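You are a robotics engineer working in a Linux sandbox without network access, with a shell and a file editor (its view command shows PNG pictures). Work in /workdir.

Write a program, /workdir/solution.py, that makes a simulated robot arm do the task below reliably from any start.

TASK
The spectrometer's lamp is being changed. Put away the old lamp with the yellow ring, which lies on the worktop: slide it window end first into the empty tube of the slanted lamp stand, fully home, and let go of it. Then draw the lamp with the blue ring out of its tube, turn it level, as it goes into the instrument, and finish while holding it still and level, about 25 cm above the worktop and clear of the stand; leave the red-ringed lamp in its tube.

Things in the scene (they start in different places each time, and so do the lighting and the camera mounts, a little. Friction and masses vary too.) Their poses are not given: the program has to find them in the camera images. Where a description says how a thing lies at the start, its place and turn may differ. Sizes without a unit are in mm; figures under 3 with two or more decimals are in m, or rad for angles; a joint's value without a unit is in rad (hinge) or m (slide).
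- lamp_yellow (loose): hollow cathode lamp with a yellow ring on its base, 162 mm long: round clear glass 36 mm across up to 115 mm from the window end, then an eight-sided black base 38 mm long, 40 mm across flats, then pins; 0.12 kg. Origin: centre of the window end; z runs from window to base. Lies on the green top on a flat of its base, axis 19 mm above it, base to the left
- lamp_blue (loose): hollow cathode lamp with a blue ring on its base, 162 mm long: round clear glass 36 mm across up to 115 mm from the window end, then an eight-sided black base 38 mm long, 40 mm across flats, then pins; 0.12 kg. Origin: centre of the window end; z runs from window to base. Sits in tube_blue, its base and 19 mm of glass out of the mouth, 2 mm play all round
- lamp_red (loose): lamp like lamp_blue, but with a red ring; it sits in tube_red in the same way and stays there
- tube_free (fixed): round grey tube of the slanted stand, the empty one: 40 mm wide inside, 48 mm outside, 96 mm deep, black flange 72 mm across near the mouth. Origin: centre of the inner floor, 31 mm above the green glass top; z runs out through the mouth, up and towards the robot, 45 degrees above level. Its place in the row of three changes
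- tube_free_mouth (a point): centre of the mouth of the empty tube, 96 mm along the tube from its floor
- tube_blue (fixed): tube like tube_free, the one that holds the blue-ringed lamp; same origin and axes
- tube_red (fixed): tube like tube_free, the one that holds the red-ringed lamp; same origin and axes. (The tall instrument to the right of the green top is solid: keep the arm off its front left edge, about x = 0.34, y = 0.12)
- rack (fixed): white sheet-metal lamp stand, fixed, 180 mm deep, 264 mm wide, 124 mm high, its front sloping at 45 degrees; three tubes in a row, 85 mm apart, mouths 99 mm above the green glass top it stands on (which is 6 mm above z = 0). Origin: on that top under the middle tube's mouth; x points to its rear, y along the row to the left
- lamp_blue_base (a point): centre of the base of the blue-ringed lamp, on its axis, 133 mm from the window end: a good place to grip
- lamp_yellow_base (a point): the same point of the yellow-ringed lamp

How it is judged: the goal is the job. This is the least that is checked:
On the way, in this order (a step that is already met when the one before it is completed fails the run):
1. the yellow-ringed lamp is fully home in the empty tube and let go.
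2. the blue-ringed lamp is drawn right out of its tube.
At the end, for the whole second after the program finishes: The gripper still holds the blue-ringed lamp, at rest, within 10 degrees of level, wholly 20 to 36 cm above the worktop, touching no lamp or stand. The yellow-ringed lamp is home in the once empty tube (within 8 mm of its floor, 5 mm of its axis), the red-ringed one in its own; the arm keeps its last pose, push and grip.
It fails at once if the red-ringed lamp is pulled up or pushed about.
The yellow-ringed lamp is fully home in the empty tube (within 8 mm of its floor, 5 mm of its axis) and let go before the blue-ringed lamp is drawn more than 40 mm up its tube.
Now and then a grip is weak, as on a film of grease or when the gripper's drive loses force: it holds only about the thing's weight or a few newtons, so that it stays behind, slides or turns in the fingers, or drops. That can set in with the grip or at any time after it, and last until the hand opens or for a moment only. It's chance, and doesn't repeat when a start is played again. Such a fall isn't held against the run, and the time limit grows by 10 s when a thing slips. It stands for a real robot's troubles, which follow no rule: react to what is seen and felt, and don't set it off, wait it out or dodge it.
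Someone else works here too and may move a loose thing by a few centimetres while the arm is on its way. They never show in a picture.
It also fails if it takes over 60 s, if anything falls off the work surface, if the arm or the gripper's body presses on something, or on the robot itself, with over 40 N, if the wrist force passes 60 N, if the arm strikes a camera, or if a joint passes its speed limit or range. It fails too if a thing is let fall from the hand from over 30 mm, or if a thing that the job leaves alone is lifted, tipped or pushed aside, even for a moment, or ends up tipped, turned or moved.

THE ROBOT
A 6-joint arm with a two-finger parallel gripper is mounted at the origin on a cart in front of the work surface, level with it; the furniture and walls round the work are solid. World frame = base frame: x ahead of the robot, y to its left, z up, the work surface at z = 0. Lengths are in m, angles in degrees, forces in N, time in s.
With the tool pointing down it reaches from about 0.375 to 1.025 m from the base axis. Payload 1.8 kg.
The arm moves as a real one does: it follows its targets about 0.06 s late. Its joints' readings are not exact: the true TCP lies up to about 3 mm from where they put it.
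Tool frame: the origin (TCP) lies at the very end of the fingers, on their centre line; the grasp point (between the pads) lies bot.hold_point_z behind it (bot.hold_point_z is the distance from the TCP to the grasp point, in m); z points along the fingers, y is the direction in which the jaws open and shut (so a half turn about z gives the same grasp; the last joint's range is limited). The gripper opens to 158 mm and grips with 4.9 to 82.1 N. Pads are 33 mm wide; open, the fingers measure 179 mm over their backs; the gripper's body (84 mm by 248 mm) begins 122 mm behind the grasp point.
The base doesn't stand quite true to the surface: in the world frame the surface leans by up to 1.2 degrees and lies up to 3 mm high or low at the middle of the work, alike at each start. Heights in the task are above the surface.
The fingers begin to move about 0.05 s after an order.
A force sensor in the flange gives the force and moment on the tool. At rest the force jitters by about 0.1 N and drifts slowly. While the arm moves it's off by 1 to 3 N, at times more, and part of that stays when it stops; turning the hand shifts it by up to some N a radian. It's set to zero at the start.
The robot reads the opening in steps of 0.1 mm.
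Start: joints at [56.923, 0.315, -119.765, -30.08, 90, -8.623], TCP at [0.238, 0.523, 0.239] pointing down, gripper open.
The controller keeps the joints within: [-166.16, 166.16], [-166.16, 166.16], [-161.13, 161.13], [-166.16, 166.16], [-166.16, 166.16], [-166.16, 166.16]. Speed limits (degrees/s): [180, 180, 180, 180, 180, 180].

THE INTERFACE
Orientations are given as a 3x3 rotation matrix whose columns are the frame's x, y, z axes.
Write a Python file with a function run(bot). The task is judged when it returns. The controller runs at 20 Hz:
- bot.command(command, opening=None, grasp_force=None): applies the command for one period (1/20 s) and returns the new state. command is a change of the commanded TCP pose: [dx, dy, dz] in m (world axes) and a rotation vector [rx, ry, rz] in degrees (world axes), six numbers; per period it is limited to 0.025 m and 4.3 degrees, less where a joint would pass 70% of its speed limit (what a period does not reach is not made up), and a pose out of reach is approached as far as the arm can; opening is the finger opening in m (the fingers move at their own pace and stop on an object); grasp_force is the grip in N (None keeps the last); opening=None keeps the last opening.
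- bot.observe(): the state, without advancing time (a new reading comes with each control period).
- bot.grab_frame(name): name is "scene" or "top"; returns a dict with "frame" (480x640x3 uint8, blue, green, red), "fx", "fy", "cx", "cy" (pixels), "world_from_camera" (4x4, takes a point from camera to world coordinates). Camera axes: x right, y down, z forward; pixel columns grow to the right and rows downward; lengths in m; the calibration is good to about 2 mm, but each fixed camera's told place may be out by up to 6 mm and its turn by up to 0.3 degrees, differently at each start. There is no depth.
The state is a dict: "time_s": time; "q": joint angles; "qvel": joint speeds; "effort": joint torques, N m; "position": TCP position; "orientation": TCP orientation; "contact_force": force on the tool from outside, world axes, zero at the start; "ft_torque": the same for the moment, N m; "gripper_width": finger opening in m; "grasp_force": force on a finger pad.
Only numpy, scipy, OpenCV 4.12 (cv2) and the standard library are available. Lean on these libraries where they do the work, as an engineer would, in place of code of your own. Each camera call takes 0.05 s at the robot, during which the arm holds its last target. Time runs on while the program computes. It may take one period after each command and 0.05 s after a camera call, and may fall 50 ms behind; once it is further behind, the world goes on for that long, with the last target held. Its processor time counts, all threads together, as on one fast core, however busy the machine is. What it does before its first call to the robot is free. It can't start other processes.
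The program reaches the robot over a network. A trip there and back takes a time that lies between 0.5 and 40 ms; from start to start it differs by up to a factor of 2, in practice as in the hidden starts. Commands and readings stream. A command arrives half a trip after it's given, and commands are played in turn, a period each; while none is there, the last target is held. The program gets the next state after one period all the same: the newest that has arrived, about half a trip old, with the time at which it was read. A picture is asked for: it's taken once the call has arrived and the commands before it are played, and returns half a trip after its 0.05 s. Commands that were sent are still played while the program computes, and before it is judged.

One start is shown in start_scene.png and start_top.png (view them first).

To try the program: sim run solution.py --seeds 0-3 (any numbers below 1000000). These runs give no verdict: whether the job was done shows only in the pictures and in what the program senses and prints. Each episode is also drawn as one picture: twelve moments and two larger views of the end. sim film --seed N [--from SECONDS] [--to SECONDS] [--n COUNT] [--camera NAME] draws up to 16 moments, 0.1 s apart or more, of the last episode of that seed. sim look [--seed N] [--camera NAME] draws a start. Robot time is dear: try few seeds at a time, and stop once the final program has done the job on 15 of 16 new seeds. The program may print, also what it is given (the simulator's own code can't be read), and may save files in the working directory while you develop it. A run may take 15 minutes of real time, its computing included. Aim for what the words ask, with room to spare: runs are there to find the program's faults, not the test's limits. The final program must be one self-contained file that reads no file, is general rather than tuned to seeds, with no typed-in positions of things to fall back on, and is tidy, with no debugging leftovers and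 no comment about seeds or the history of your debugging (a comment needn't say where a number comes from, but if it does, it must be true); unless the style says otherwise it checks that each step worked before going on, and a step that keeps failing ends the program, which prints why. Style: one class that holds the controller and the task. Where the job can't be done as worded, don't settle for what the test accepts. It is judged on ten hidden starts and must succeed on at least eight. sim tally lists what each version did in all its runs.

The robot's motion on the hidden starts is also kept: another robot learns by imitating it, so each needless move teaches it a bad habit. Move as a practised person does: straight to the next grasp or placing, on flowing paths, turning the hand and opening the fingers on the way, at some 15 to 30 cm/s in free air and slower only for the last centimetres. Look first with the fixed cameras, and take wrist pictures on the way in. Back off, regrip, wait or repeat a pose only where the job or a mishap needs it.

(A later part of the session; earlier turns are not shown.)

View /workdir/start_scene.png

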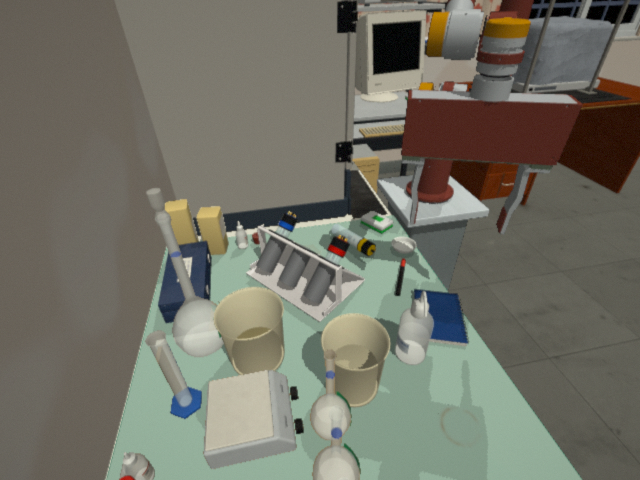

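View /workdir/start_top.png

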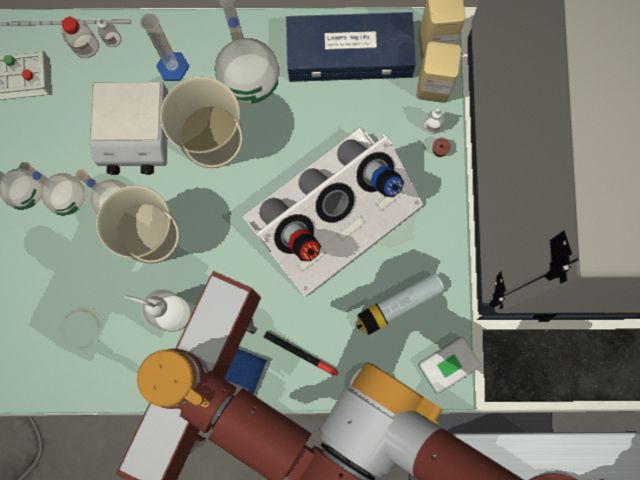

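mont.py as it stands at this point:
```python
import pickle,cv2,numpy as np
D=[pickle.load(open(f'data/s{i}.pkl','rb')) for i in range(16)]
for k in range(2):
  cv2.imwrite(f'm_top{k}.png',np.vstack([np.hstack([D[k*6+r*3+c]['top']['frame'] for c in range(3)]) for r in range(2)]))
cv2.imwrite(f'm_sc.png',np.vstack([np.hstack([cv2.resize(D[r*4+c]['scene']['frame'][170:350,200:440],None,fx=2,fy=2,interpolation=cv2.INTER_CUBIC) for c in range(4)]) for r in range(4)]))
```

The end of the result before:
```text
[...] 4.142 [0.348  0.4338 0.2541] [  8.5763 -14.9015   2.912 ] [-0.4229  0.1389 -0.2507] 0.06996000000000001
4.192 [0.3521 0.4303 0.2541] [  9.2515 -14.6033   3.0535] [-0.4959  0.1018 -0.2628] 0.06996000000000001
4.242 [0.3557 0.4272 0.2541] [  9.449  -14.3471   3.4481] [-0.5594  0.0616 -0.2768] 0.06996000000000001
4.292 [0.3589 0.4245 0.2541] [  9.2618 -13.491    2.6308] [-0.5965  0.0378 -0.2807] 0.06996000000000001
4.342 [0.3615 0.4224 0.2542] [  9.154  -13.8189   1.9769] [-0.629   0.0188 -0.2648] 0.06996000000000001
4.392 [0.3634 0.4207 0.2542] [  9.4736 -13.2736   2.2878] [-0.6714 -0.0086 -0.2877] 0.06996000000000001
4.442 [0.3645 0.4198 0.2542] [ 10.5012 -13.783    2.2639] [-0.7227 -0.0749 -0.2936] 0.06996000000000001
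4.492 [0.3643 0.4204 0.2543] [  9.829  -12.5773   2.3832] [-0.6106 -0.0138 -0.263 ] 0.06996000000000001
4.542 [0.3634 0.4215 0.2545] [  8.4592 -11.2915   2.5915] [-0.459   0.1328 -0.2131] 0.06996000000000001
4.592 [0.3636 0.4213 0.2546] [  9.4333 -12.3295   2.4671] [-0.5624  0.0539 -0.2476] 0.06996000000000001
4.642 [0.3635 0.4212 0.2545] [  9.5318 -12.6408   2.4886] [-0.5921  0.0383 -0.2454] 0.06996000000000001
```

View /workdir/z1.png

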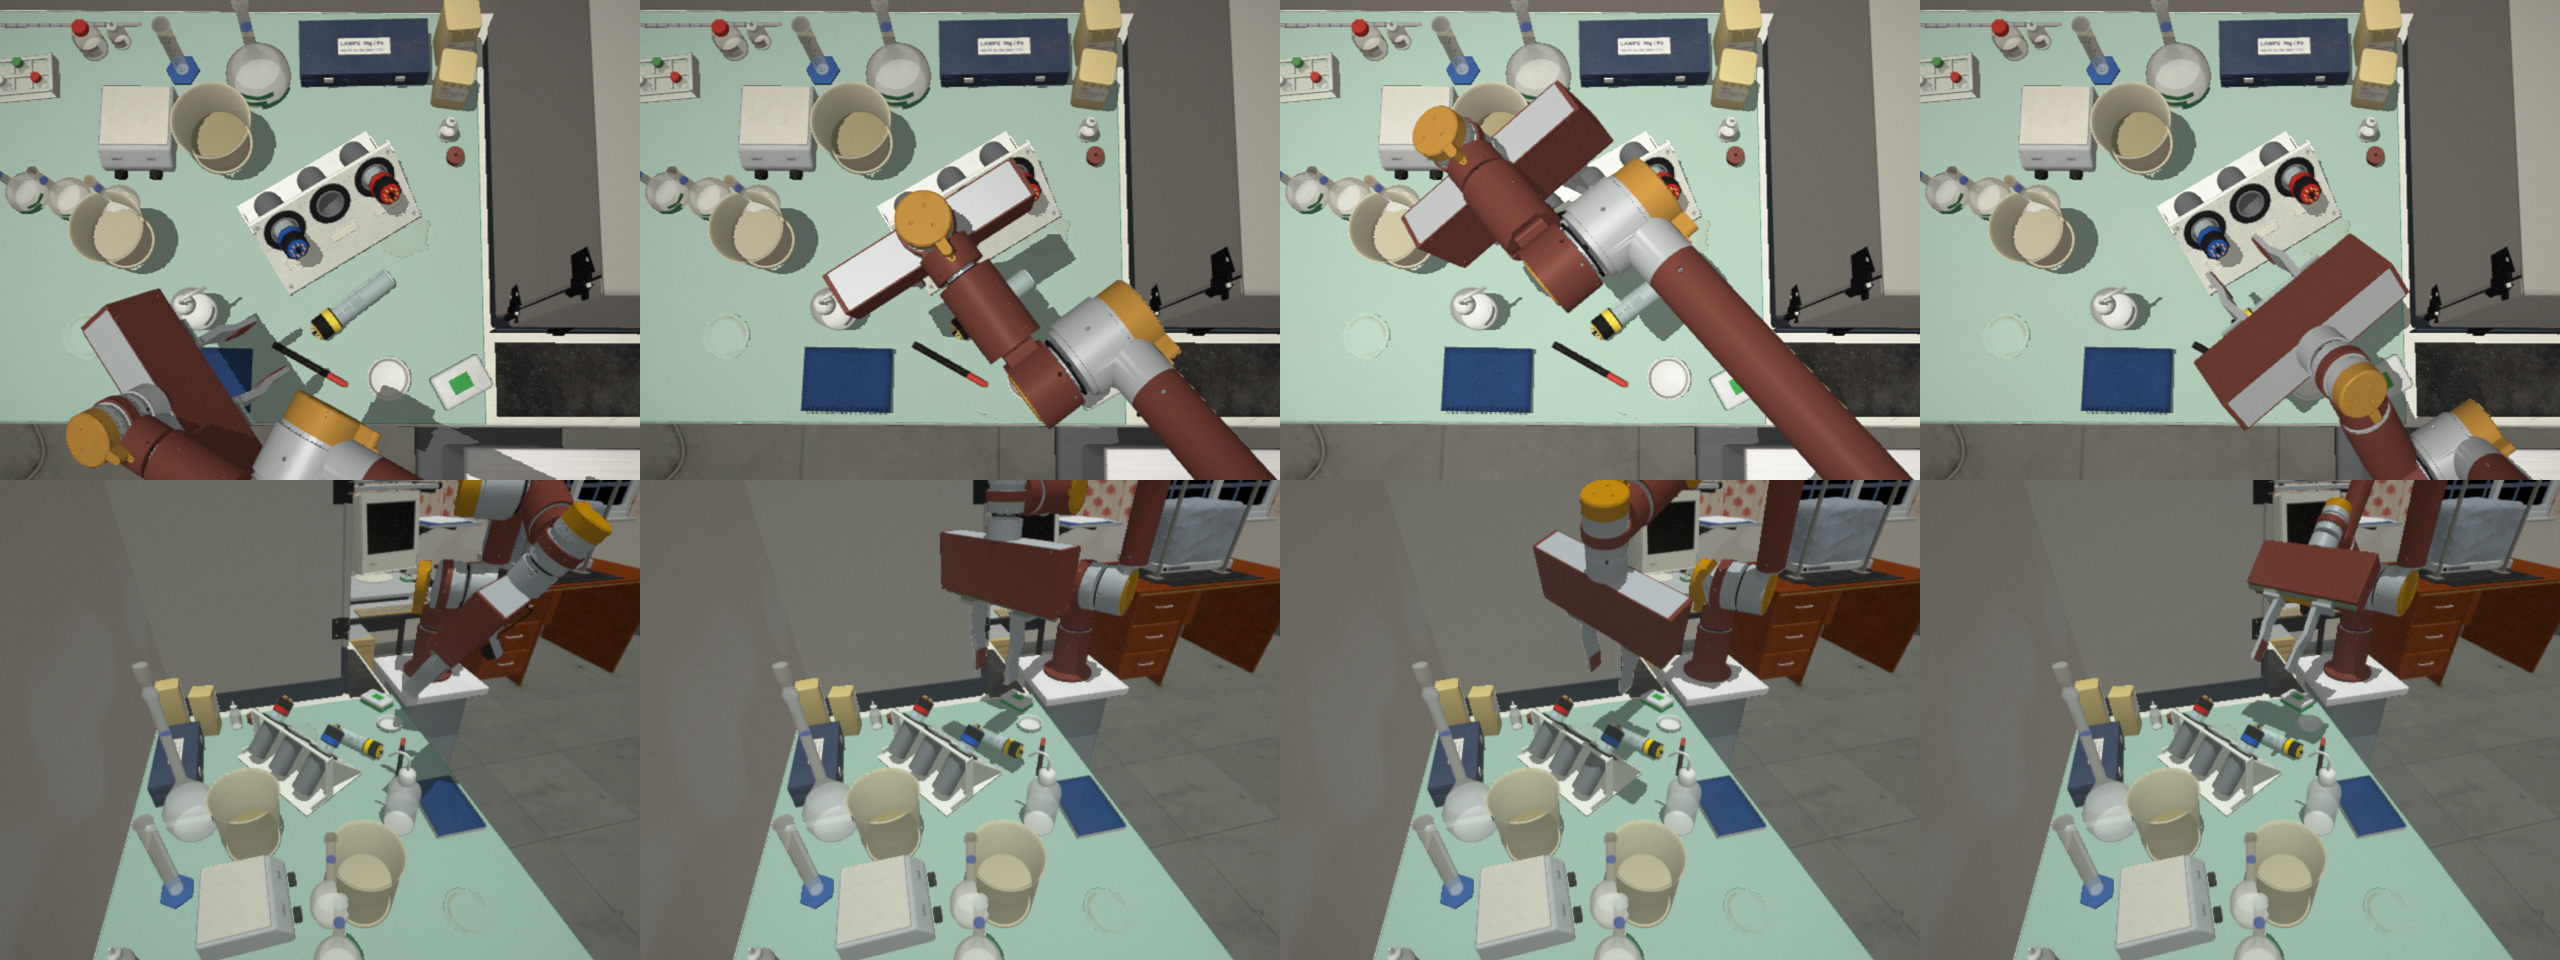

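```bash
cd /workdir; cat > kin.py <<'E'
import pickle,numpy as np,cv2
from scipy.spatial.transform import Rotation as Ro
log,fr=pickle.load(open('data/ex.pkl','rb'))
def parts(q):
    q=np.radians(q);r=np.array([np.cos(q[0]),np.sin(q[0]),0]);l=np.array([-r[1],r[0],0]);z=np.array([0,0,1.])
    d=lambda a:np.sin(a)*r+np.cos(a)*z
    a2=q[1];a3=a2-q[2];a4=a3+q[3]
    return z,d(a2),d(a3),l,d(a4)
A=[];b=[]
for c,s in log:
    A.append(np.array([*parts(s['q']),s['orientation'][:,2]]).T);b.append(s['position'])
A=np.vstack(A);b=np.hstack(b);x=np.linalg.lstsq(A,b)[0];print(x.round(5),abs(A@x-b).max())
def pr(c,P):
    T=c['world_from_camera'];p=(np.array(P)-T[:3,3])@T[:3,:3];return np.array([p[0]/p[2]*c['fx']+c['cx'],p[1]/p[2]*c['fy']+c['cy']]),p[2]
ims=[]
for i,n in[(2,'top'),(3,'top'),(0,'scene'),(2,'scene')]:
    f=fr[i];c=f[n];im=cv2.resize(c['frame'],None,fx=2,fy=2,interpolation=cv2.INTER_CUBIC);s=f['s']
    P=np.cumsum(np.array([*parts(s['q']),s['orientation'][:,2]])*x[:,None],0);print(P.round(3))
    px=lambda p:tuple((pr(c,p)[0]*2+.5).round().astype(int))
    for a,b_ in zip(P,P[1:]): cv2.line(im,px(a),px(b_),(0,255,0),1)
    l=parts(s['q'])[3]
    for k in range(0,11,2): cv2.circle(im,px(P[2]-l*k*.01),2,(255,0,0),-1)
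    for z in np.arange(0,.9,.1): cv2.circle(im,px([.34,.12,z]),3,(0,255,255),-1)
    for zz in(.1335,.2335):
      C=[s['position']+s['orientation']@[a*.042,b_*.124,-zz] for a,b_ in[(1,1),(1,-1),(-1,-1),(-1,1)]]
      cv2.polylines(im,[np.array([px(p) for p in C])],True,(255,255,0))
    ims.append(im)
cv2.imwrite('z1.png',np.vstack([np.hstack(ims[:2]),np.hstack(ims[2:])]))
E
python3 kin.py
```

View /workdir/z1.png

```text
[0.3041  0.45174 0.42304 0.08623 0.19995 0.30529] 8.326672684688674e-16
[[0.    0.    0.304]
 [0.006 0.005 0.756]
 [0.309 0.232 0.567]
 [0.258 0.301 0.567]
 [0.418 0.421 0.57 ]
 [0.421 0.422 0.264]]
[[0.    0.    0.304]
 [0.112 0.094 0.731]
 [0.423 0.356 0.614]
 [0.368 0.422 0.614]
 [0.511 0.542 0.543]
 [0.473 0.423 0.265]]
[[0.    0.    0.304]
 [0.026 0.05  0.752]
 [0.201 0.389 0.57 ]
 [0.124 0.429 0.57 ]
 [0.213 0.6   0.517]
 [0.301 0.472 0.254]]
[[0.    0.    0.304]
 [0.006 0.005 0.756]
 [0.309 0.232 0.567]
 [0.258 0.301 0.567]
 [0.418 0.421 0.57 ]
 [0.421 0.422 0.264]]
```

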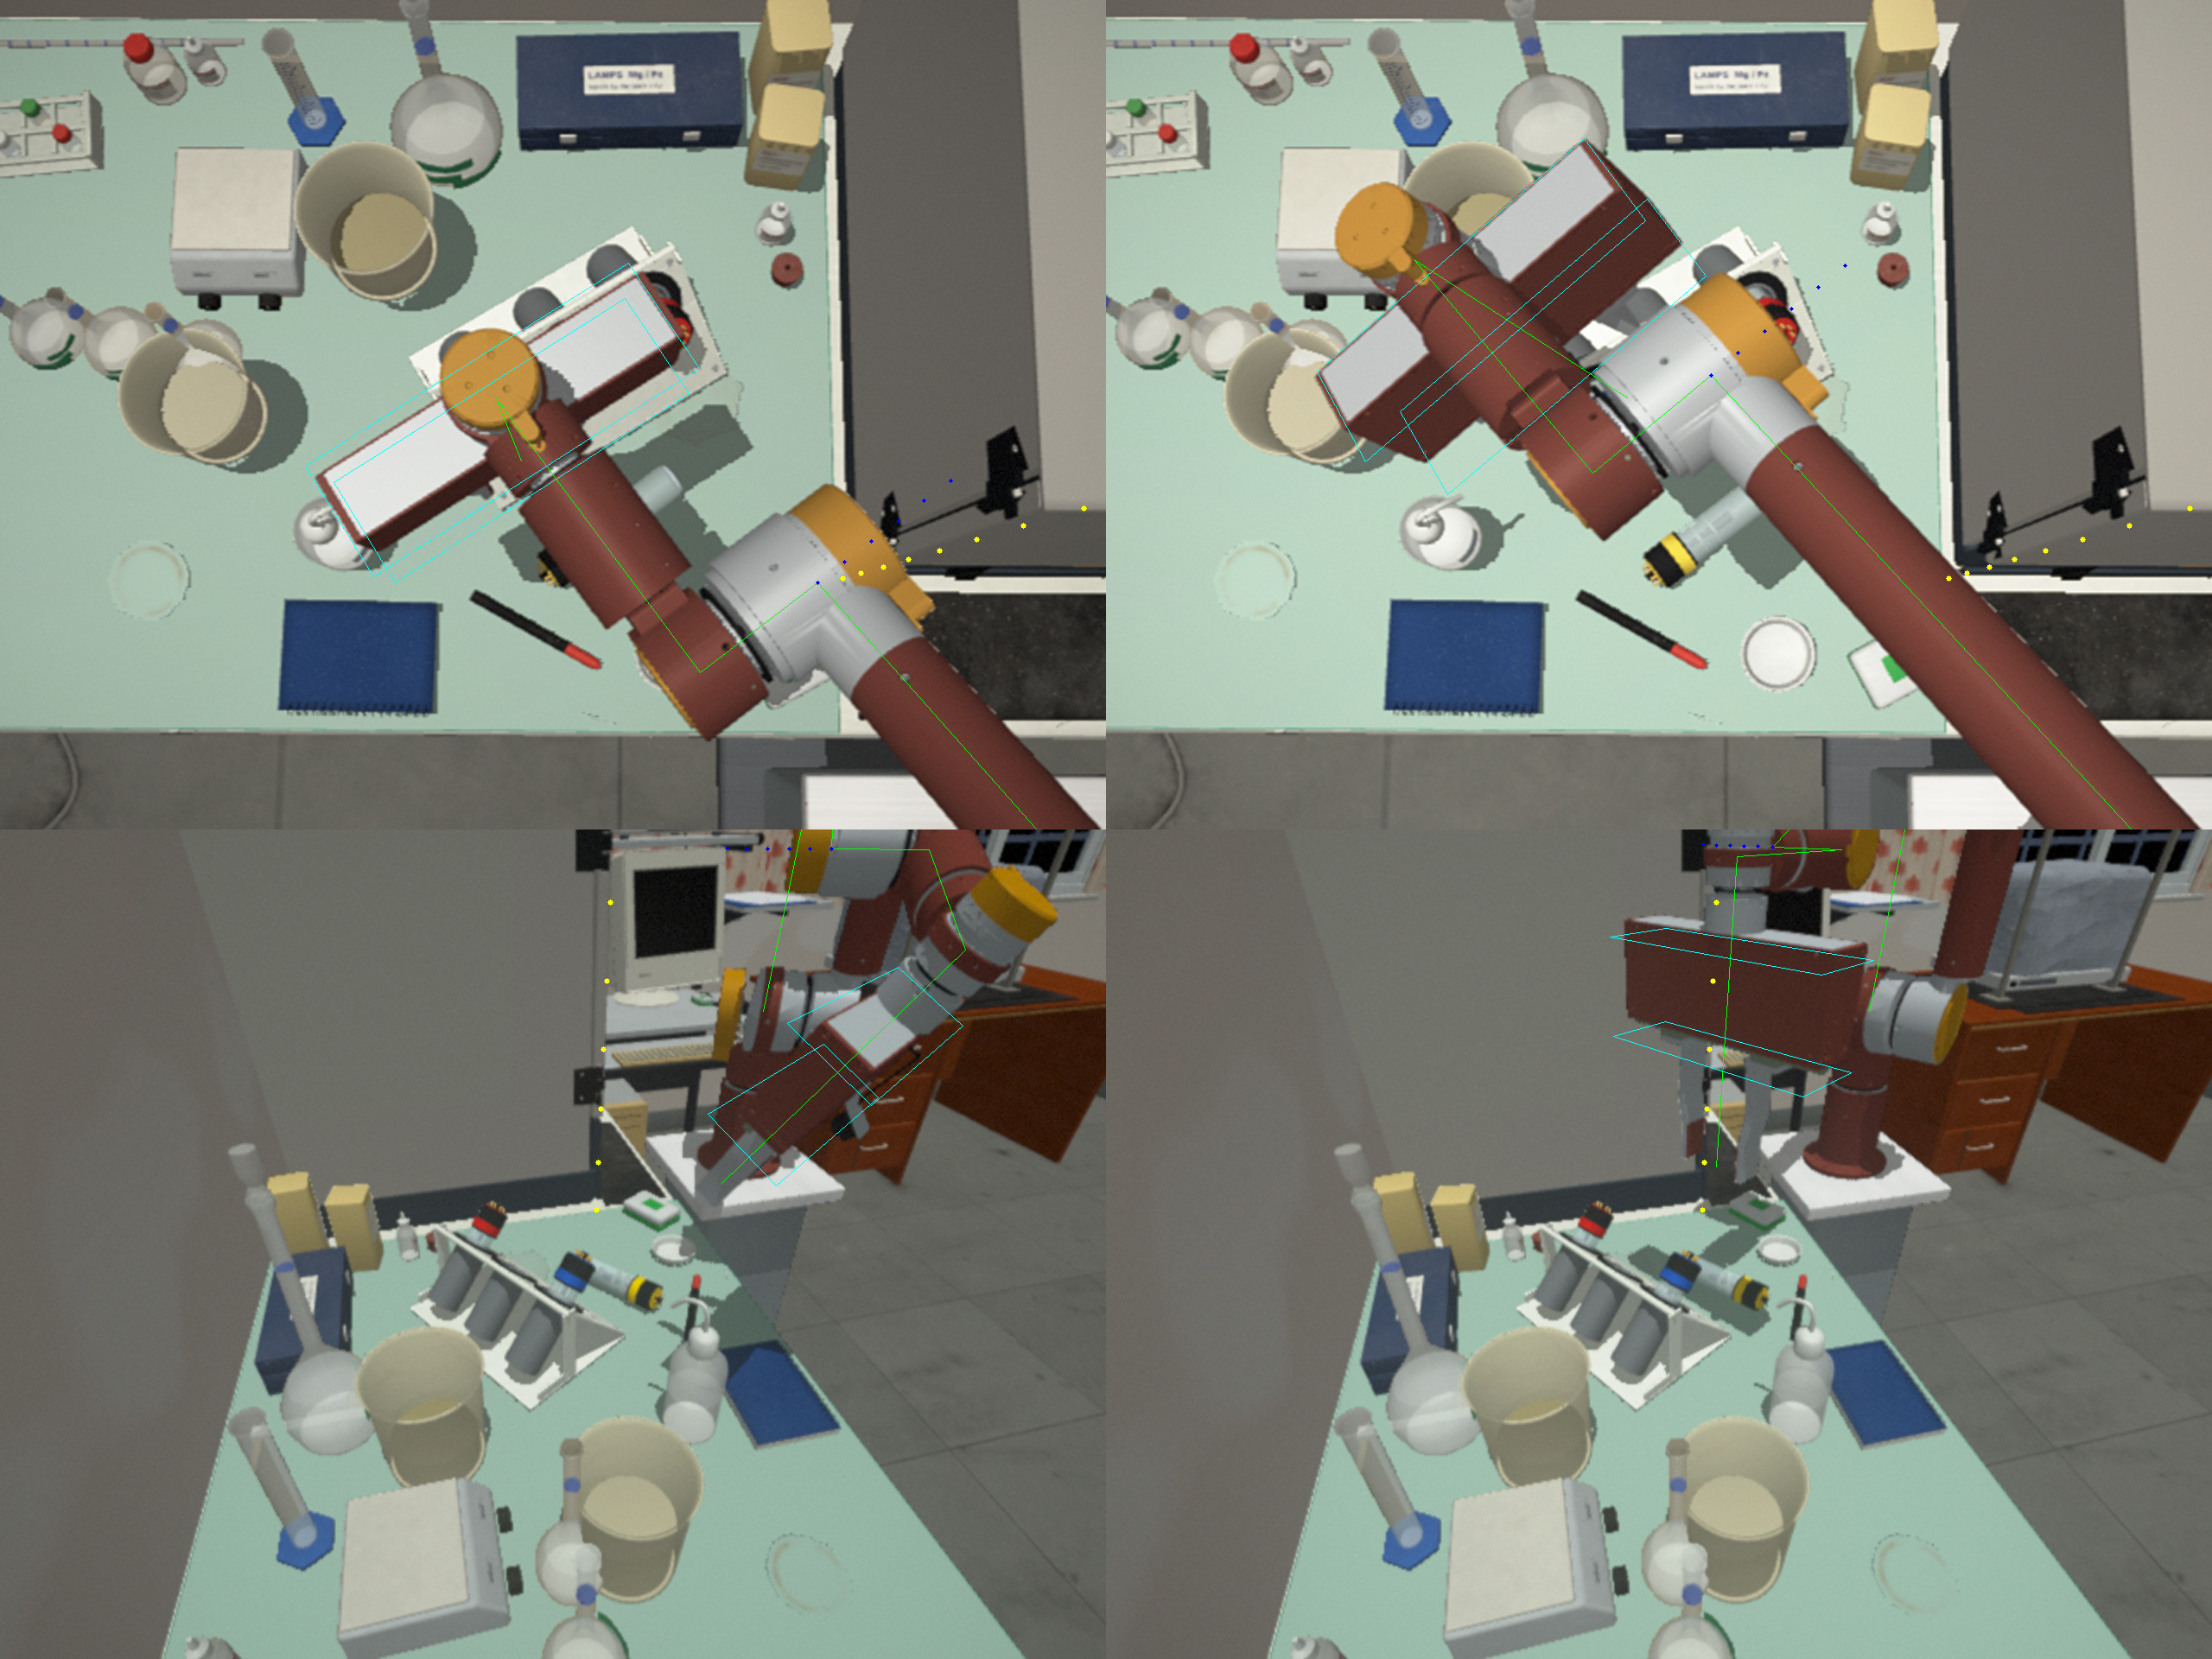

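```bash
cd /workdir; cat > vis.py <<'E'
import pickle,cv2,numpy as np
from scipy.spatial.transform import Rotation as Ro
from scipy.optimize import least_squares
np.set_printoptions(precision=4,suppress=True,linewidth=200)
Z=np.array([0,0,1.]);S=np.sqrt(.5)
rot=lambda v:cv2.Rodrigues(np.asarray(v,float))[0]
unit=lambda v:v/np.linalg.norm(v,axis=-1,keepdims=True)
def fix(c,e):
    T=c['world_from_camera'].copy();T[:3,3]+=e[:3];T[:3,:3]=rot(e[3:])@T[:3,:3];return {**c,'world_from_camera':T}
def pr(c,P):
    T=c['world_from_camera'];p=(np.array(P)-T[:3,3])@T[:3,:3];return p[...,:2]/p[...,2:]*[c['fx'],c['fy']]+[c['cx'],c['cy']]
def bp(c,uv,z):
    T=c['world_from_camera'];d=T[:3,:3]@[(uv[0]-c['cx'])/c['fx'],(uv[1]-c['cy'])/c['fy'],1];return T[:3,3]+d*(z-T[2,3])/d[2]
def samp(c,uv):
    if 'f' not in c:c['f']=c['frame'].astype(np.float32)
    m=uv.reshape(-1,uv.shape[-2],2).astype(np.float32)
    return cv2.remap(c['f'],m,None,cv2.INTER_LINEAR,borderMode=cv2.BORDER_REPLICATE).reshape(*uv.shape[:-1],3)
def blobs(c,hue):
    h,s,v=cv2.split(cv2.cvtColor(c['frame'],cv2.COLOR_BGR2HSV))
    m=((abs((h.astype(int)-hue+90)%180-90)<9)&(s>165)&(v>75)).astype(np.uint8)
    n,l,st,ce=cv2.connectedComponentsWithStats(cv2.dilate(m,np.ones((13,13),np.uint8)))
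    return [np.argwhere((l==i)&(m>0)).mean(0)[::-1] for i in range(1,n) if m[l==i].sum()>50]
def rackT(x,pl):
    R=rot([pl[2],-pl[1],0])@rot([0,0,x[2]]);return R,np.array([x[0],x[1],.006+pl[0]+pl[1]*(x[0]-.5)+pl[2]*(x[1]-.35)])
OUT=np.array([-S,0,S]);UP=np.array([S,0,S]);Y=np.array([0,1.,0])
def ring(k,r,ax,ang): return np.array([0,.085*k,.099])+ax*OUT+r*(np.cos(ang)[...,None]*UP+np.sin(ang)[...,None]*Y)
def coarse(c):
    best=[]
    for b in blobs(c,110):
      for r in blobs(c,1):
        B,Rd=bp(c,b,.137),bp(c,r,.137);d=np.linalg.norm(B-Rd)
        for kb in(-1,0,1):
          for kr in(-1,0,1):
            if kb==kr or abs(d-.085*abs(kb-kr))>.015:continue
            y=(B-Rd)/d*np.sign(kb-kr);x=np.cross(y,Z);o=(B+Rd)/2-y*.085*(kb+kr)/2+x*.032
            if x@o<0:continue
            p=np.array([o[0],o[1],np.arctan2(x[1],x[0])]);R,t=rackT(p,np.zeros(3))
            best.append((samp(c,pr(c,ring(-kb-kr,.03,-.003,np.linspace(0,6.28,24))@R.T+t)).mean(),p,kb,kr))
    return min(best,key=lambda b:b[0])
def edge(c,P,Q,reach,feat):
    """P (G,K,3) points along edge pieces, Q (G,3) points outside"""
    uv=pr(c,P);t=unit(uv[:,-1]-uv[:,0]);n=t[:,::-1]*[1,-1];mid=uv.mean(1)
    n*=np.sign(((pr(c,Q)-mid)*n).sum(1))[:,None]
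    st=np.arange(-reach-1,reach+1.01,.25)
    prof=samp(c,uv[:,:,None]+n[:,None,None]*st[:,None]).mean(1)
    g=feat(prof[:,4:]-prof[:,:-4]);st=st[2:-2]
    g=cv2.GaussianBlur(g.astype(np.float32),(9,1),1.8)
    i=g[:,1:-1].argmax(1)+1;a,b,d=(g[np.arange(len(i)),i+k] for k in(-1,0,1))
    ok=(b>=a)&(b>=d);off=st[i]+.25*.5*(a-d)/np.minimum(a-2*b+d,-1e-6)*ok
    return mid+n*off[:,None],n,b*ok
def m_flange(p,pl,free,M):
    R,t=rackT(p,pl);P=[];Q=[]
    for k in(-1,0,1):
        a=np.radians(np.arange(-180,180,15) if k==free else np.arange(-105,106,15));A=a[:,None]+np.radians([-5,0,5])
        P.append(ring(k,M[0],M[1],A));Q.append(ring(k,.04,M[1],a))
    return np.vstack(P)@R.T+t,np.vstack(Q)@R.T+t
def m_rim(p,pl,free,M):
    R,t=rackT(p,pl);a=np.radians(np.arange(-90,91,15));A=a[:,None]+np.radians([-5,0,5])
    return ring(free,M[2],0,A)@R.T+t,ring(free,.02,0,a)@R.T+t
def cyl(c,o,ax,r,s):
    side=unit(np.cross(ax,o-c['world_from_camera'][:3,3]));C=o+s[...,None]*ax
    return np.vstack([C+side*r,C-side*r]),np.vstack([C.mean(1)+side*r*1.2,C.mean(1)-side*r*1.2])
def m_tubes(c,p,pl,M):
    R,t=rackT(p,pl);L=[cyl(c,R@[0,.085*k,.099]+t,R@OUT,M[3],np.linspace(-.092,-.02,20).reshape(4,5)) for k in(-1,0,1)]
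    return np.vstack([l[0] for l in L]),np.vstack([l[1] for l in L])
def m_hand(s,M):
    w,l,z=M[4:7];P=[];Q=[]
    for a in(1,-1):
      for b in(1,-1):
        for y in np.linspace(.066,.108,15).reshape(3,5):
            P.append([[a*w,b*v,z] for v in y]);Q.append([a*w*1.2,b*y.mean(),z])
        P.append([[a*v,b*l,z] for v in np.linspace(.001,.015,5)]);Q.append([a*.008,b*l*1.05,z])
    return np.array(P)@s['orientation'].T+s['position'],np.array(Q)@s['orientation'].T+s['position']
rise=lambda d:d.mean(-1);fall=lambda d:-d[...,:2].mean(-1);anyf=lambda d:np.linalg.norm(d,axis=-1)
M0=np.array([.036,-.003,.024,.024,.021,.115,-.24])
if __name__=='__main__':
  ims=[];i2=[];i3=[]
  def draw(c,P,m,box,k):
    x,y,w,h=box;im=cv2.resize(c['frame'][y:y+h,x:x+w],None,fx=k,fy=k,interpolation=cv2.INTER_CUBIC)
    f=lambda u:tuple(((u-[x,y]+.5)*k-.5).round().astype(int))
    for u in pr(c,P.mean(1)):cv2.circle(im,f(u),1,(255,0,255),-1)
    for u,s in zip(m[0],m[2]):
        if s>5:cv2.circle(im,f(u),2,(0,255,0),-1)
    return im
  for i in range(16):
    d=pickle.load(open(f'data/s{i}.pkl','rb'));c=d['top'];sc,p,kb,kr=coarse(c);p0=p.copy();pl=np.zeros(3)
    for reach in(4,2):
        m=edge(c,*m_flange(p,pl,-kb-kr,M0),reach,rise)
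        r=least_squares(lambda p:((pr(c,m_flange(p,pl,-kb-kr,M0)[0]).mean(1)-m[0])*m[1]).sum(1),p,loss='soft_l1',f_scale=.3);p=r.x
    print(i,round(sc),p[:2],np.degrees(p[2]).round(1),p-p0,kb,kr,r.fun.std().round(2))
    ims.append(draw(c,m_flange(p,pl,-kb-kr,M0)[0],m,(200,130,220,170),3))
    P,Q=m_tubes(d['scene'],p,pl,M0);i2.append(draw(d['scene'],P,edge(d['scene'],P,Q,4,rise),(235,200,132,120),5))
    P,Q=m_hand(d['s'],M0);i3.append(draw(c,P,edge(c,P,Q,9,fall),(80,260,220,220),3))
  cv2.imwrite('z1.png',np.vstack([np.hstack([l[k] for k in(0,2,11)]) for l in(ims,i2,i3)]))
E
python3 vis.py
```

View /workdir/z1.png

```text
0 63 [0.5437 0.3852] 31.3 [-0.005  -0.003   0.0212] 1 -1 0.25
1 23 [0.5043 0.3828] 42.1 [-0.0025 -0.0043 -0.0328] -1 0 0.31
2 117 [0.5497 0.3294] 36.6 [-0.0063 -0.0055  0.0344] 0 -1 0.25
3 118 [0.4922 0.3903] 38.1 [-0.0047 -0.0057 -0.0383] 0 1 0.27
4 23 [0.5513 0.3881] 31.9 [-0.0023 -0.0036 -0.0338] -1 0 0.38
5 43 [0.5045 0.4594] 34.4 [-0.0041 -0.0021  0.0127] 1 -1 0.27
Traceback (most recent call last):
  File "/workdir/vis.py", line 86, in <module>
    d=pickle.load(open(f'data/s{i}.pkl','rb'));c=d['top'];sc,p,kb,kr=coarse(c);p0=p.copy();pl=np.zeros(3)
                                                                     ~~~~~~^^^
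  File "/workdir/vis.py", line 39, in coarse
    return min(best,key=lambda b:b[0])
ValueError: min() iterable argument is empty
```

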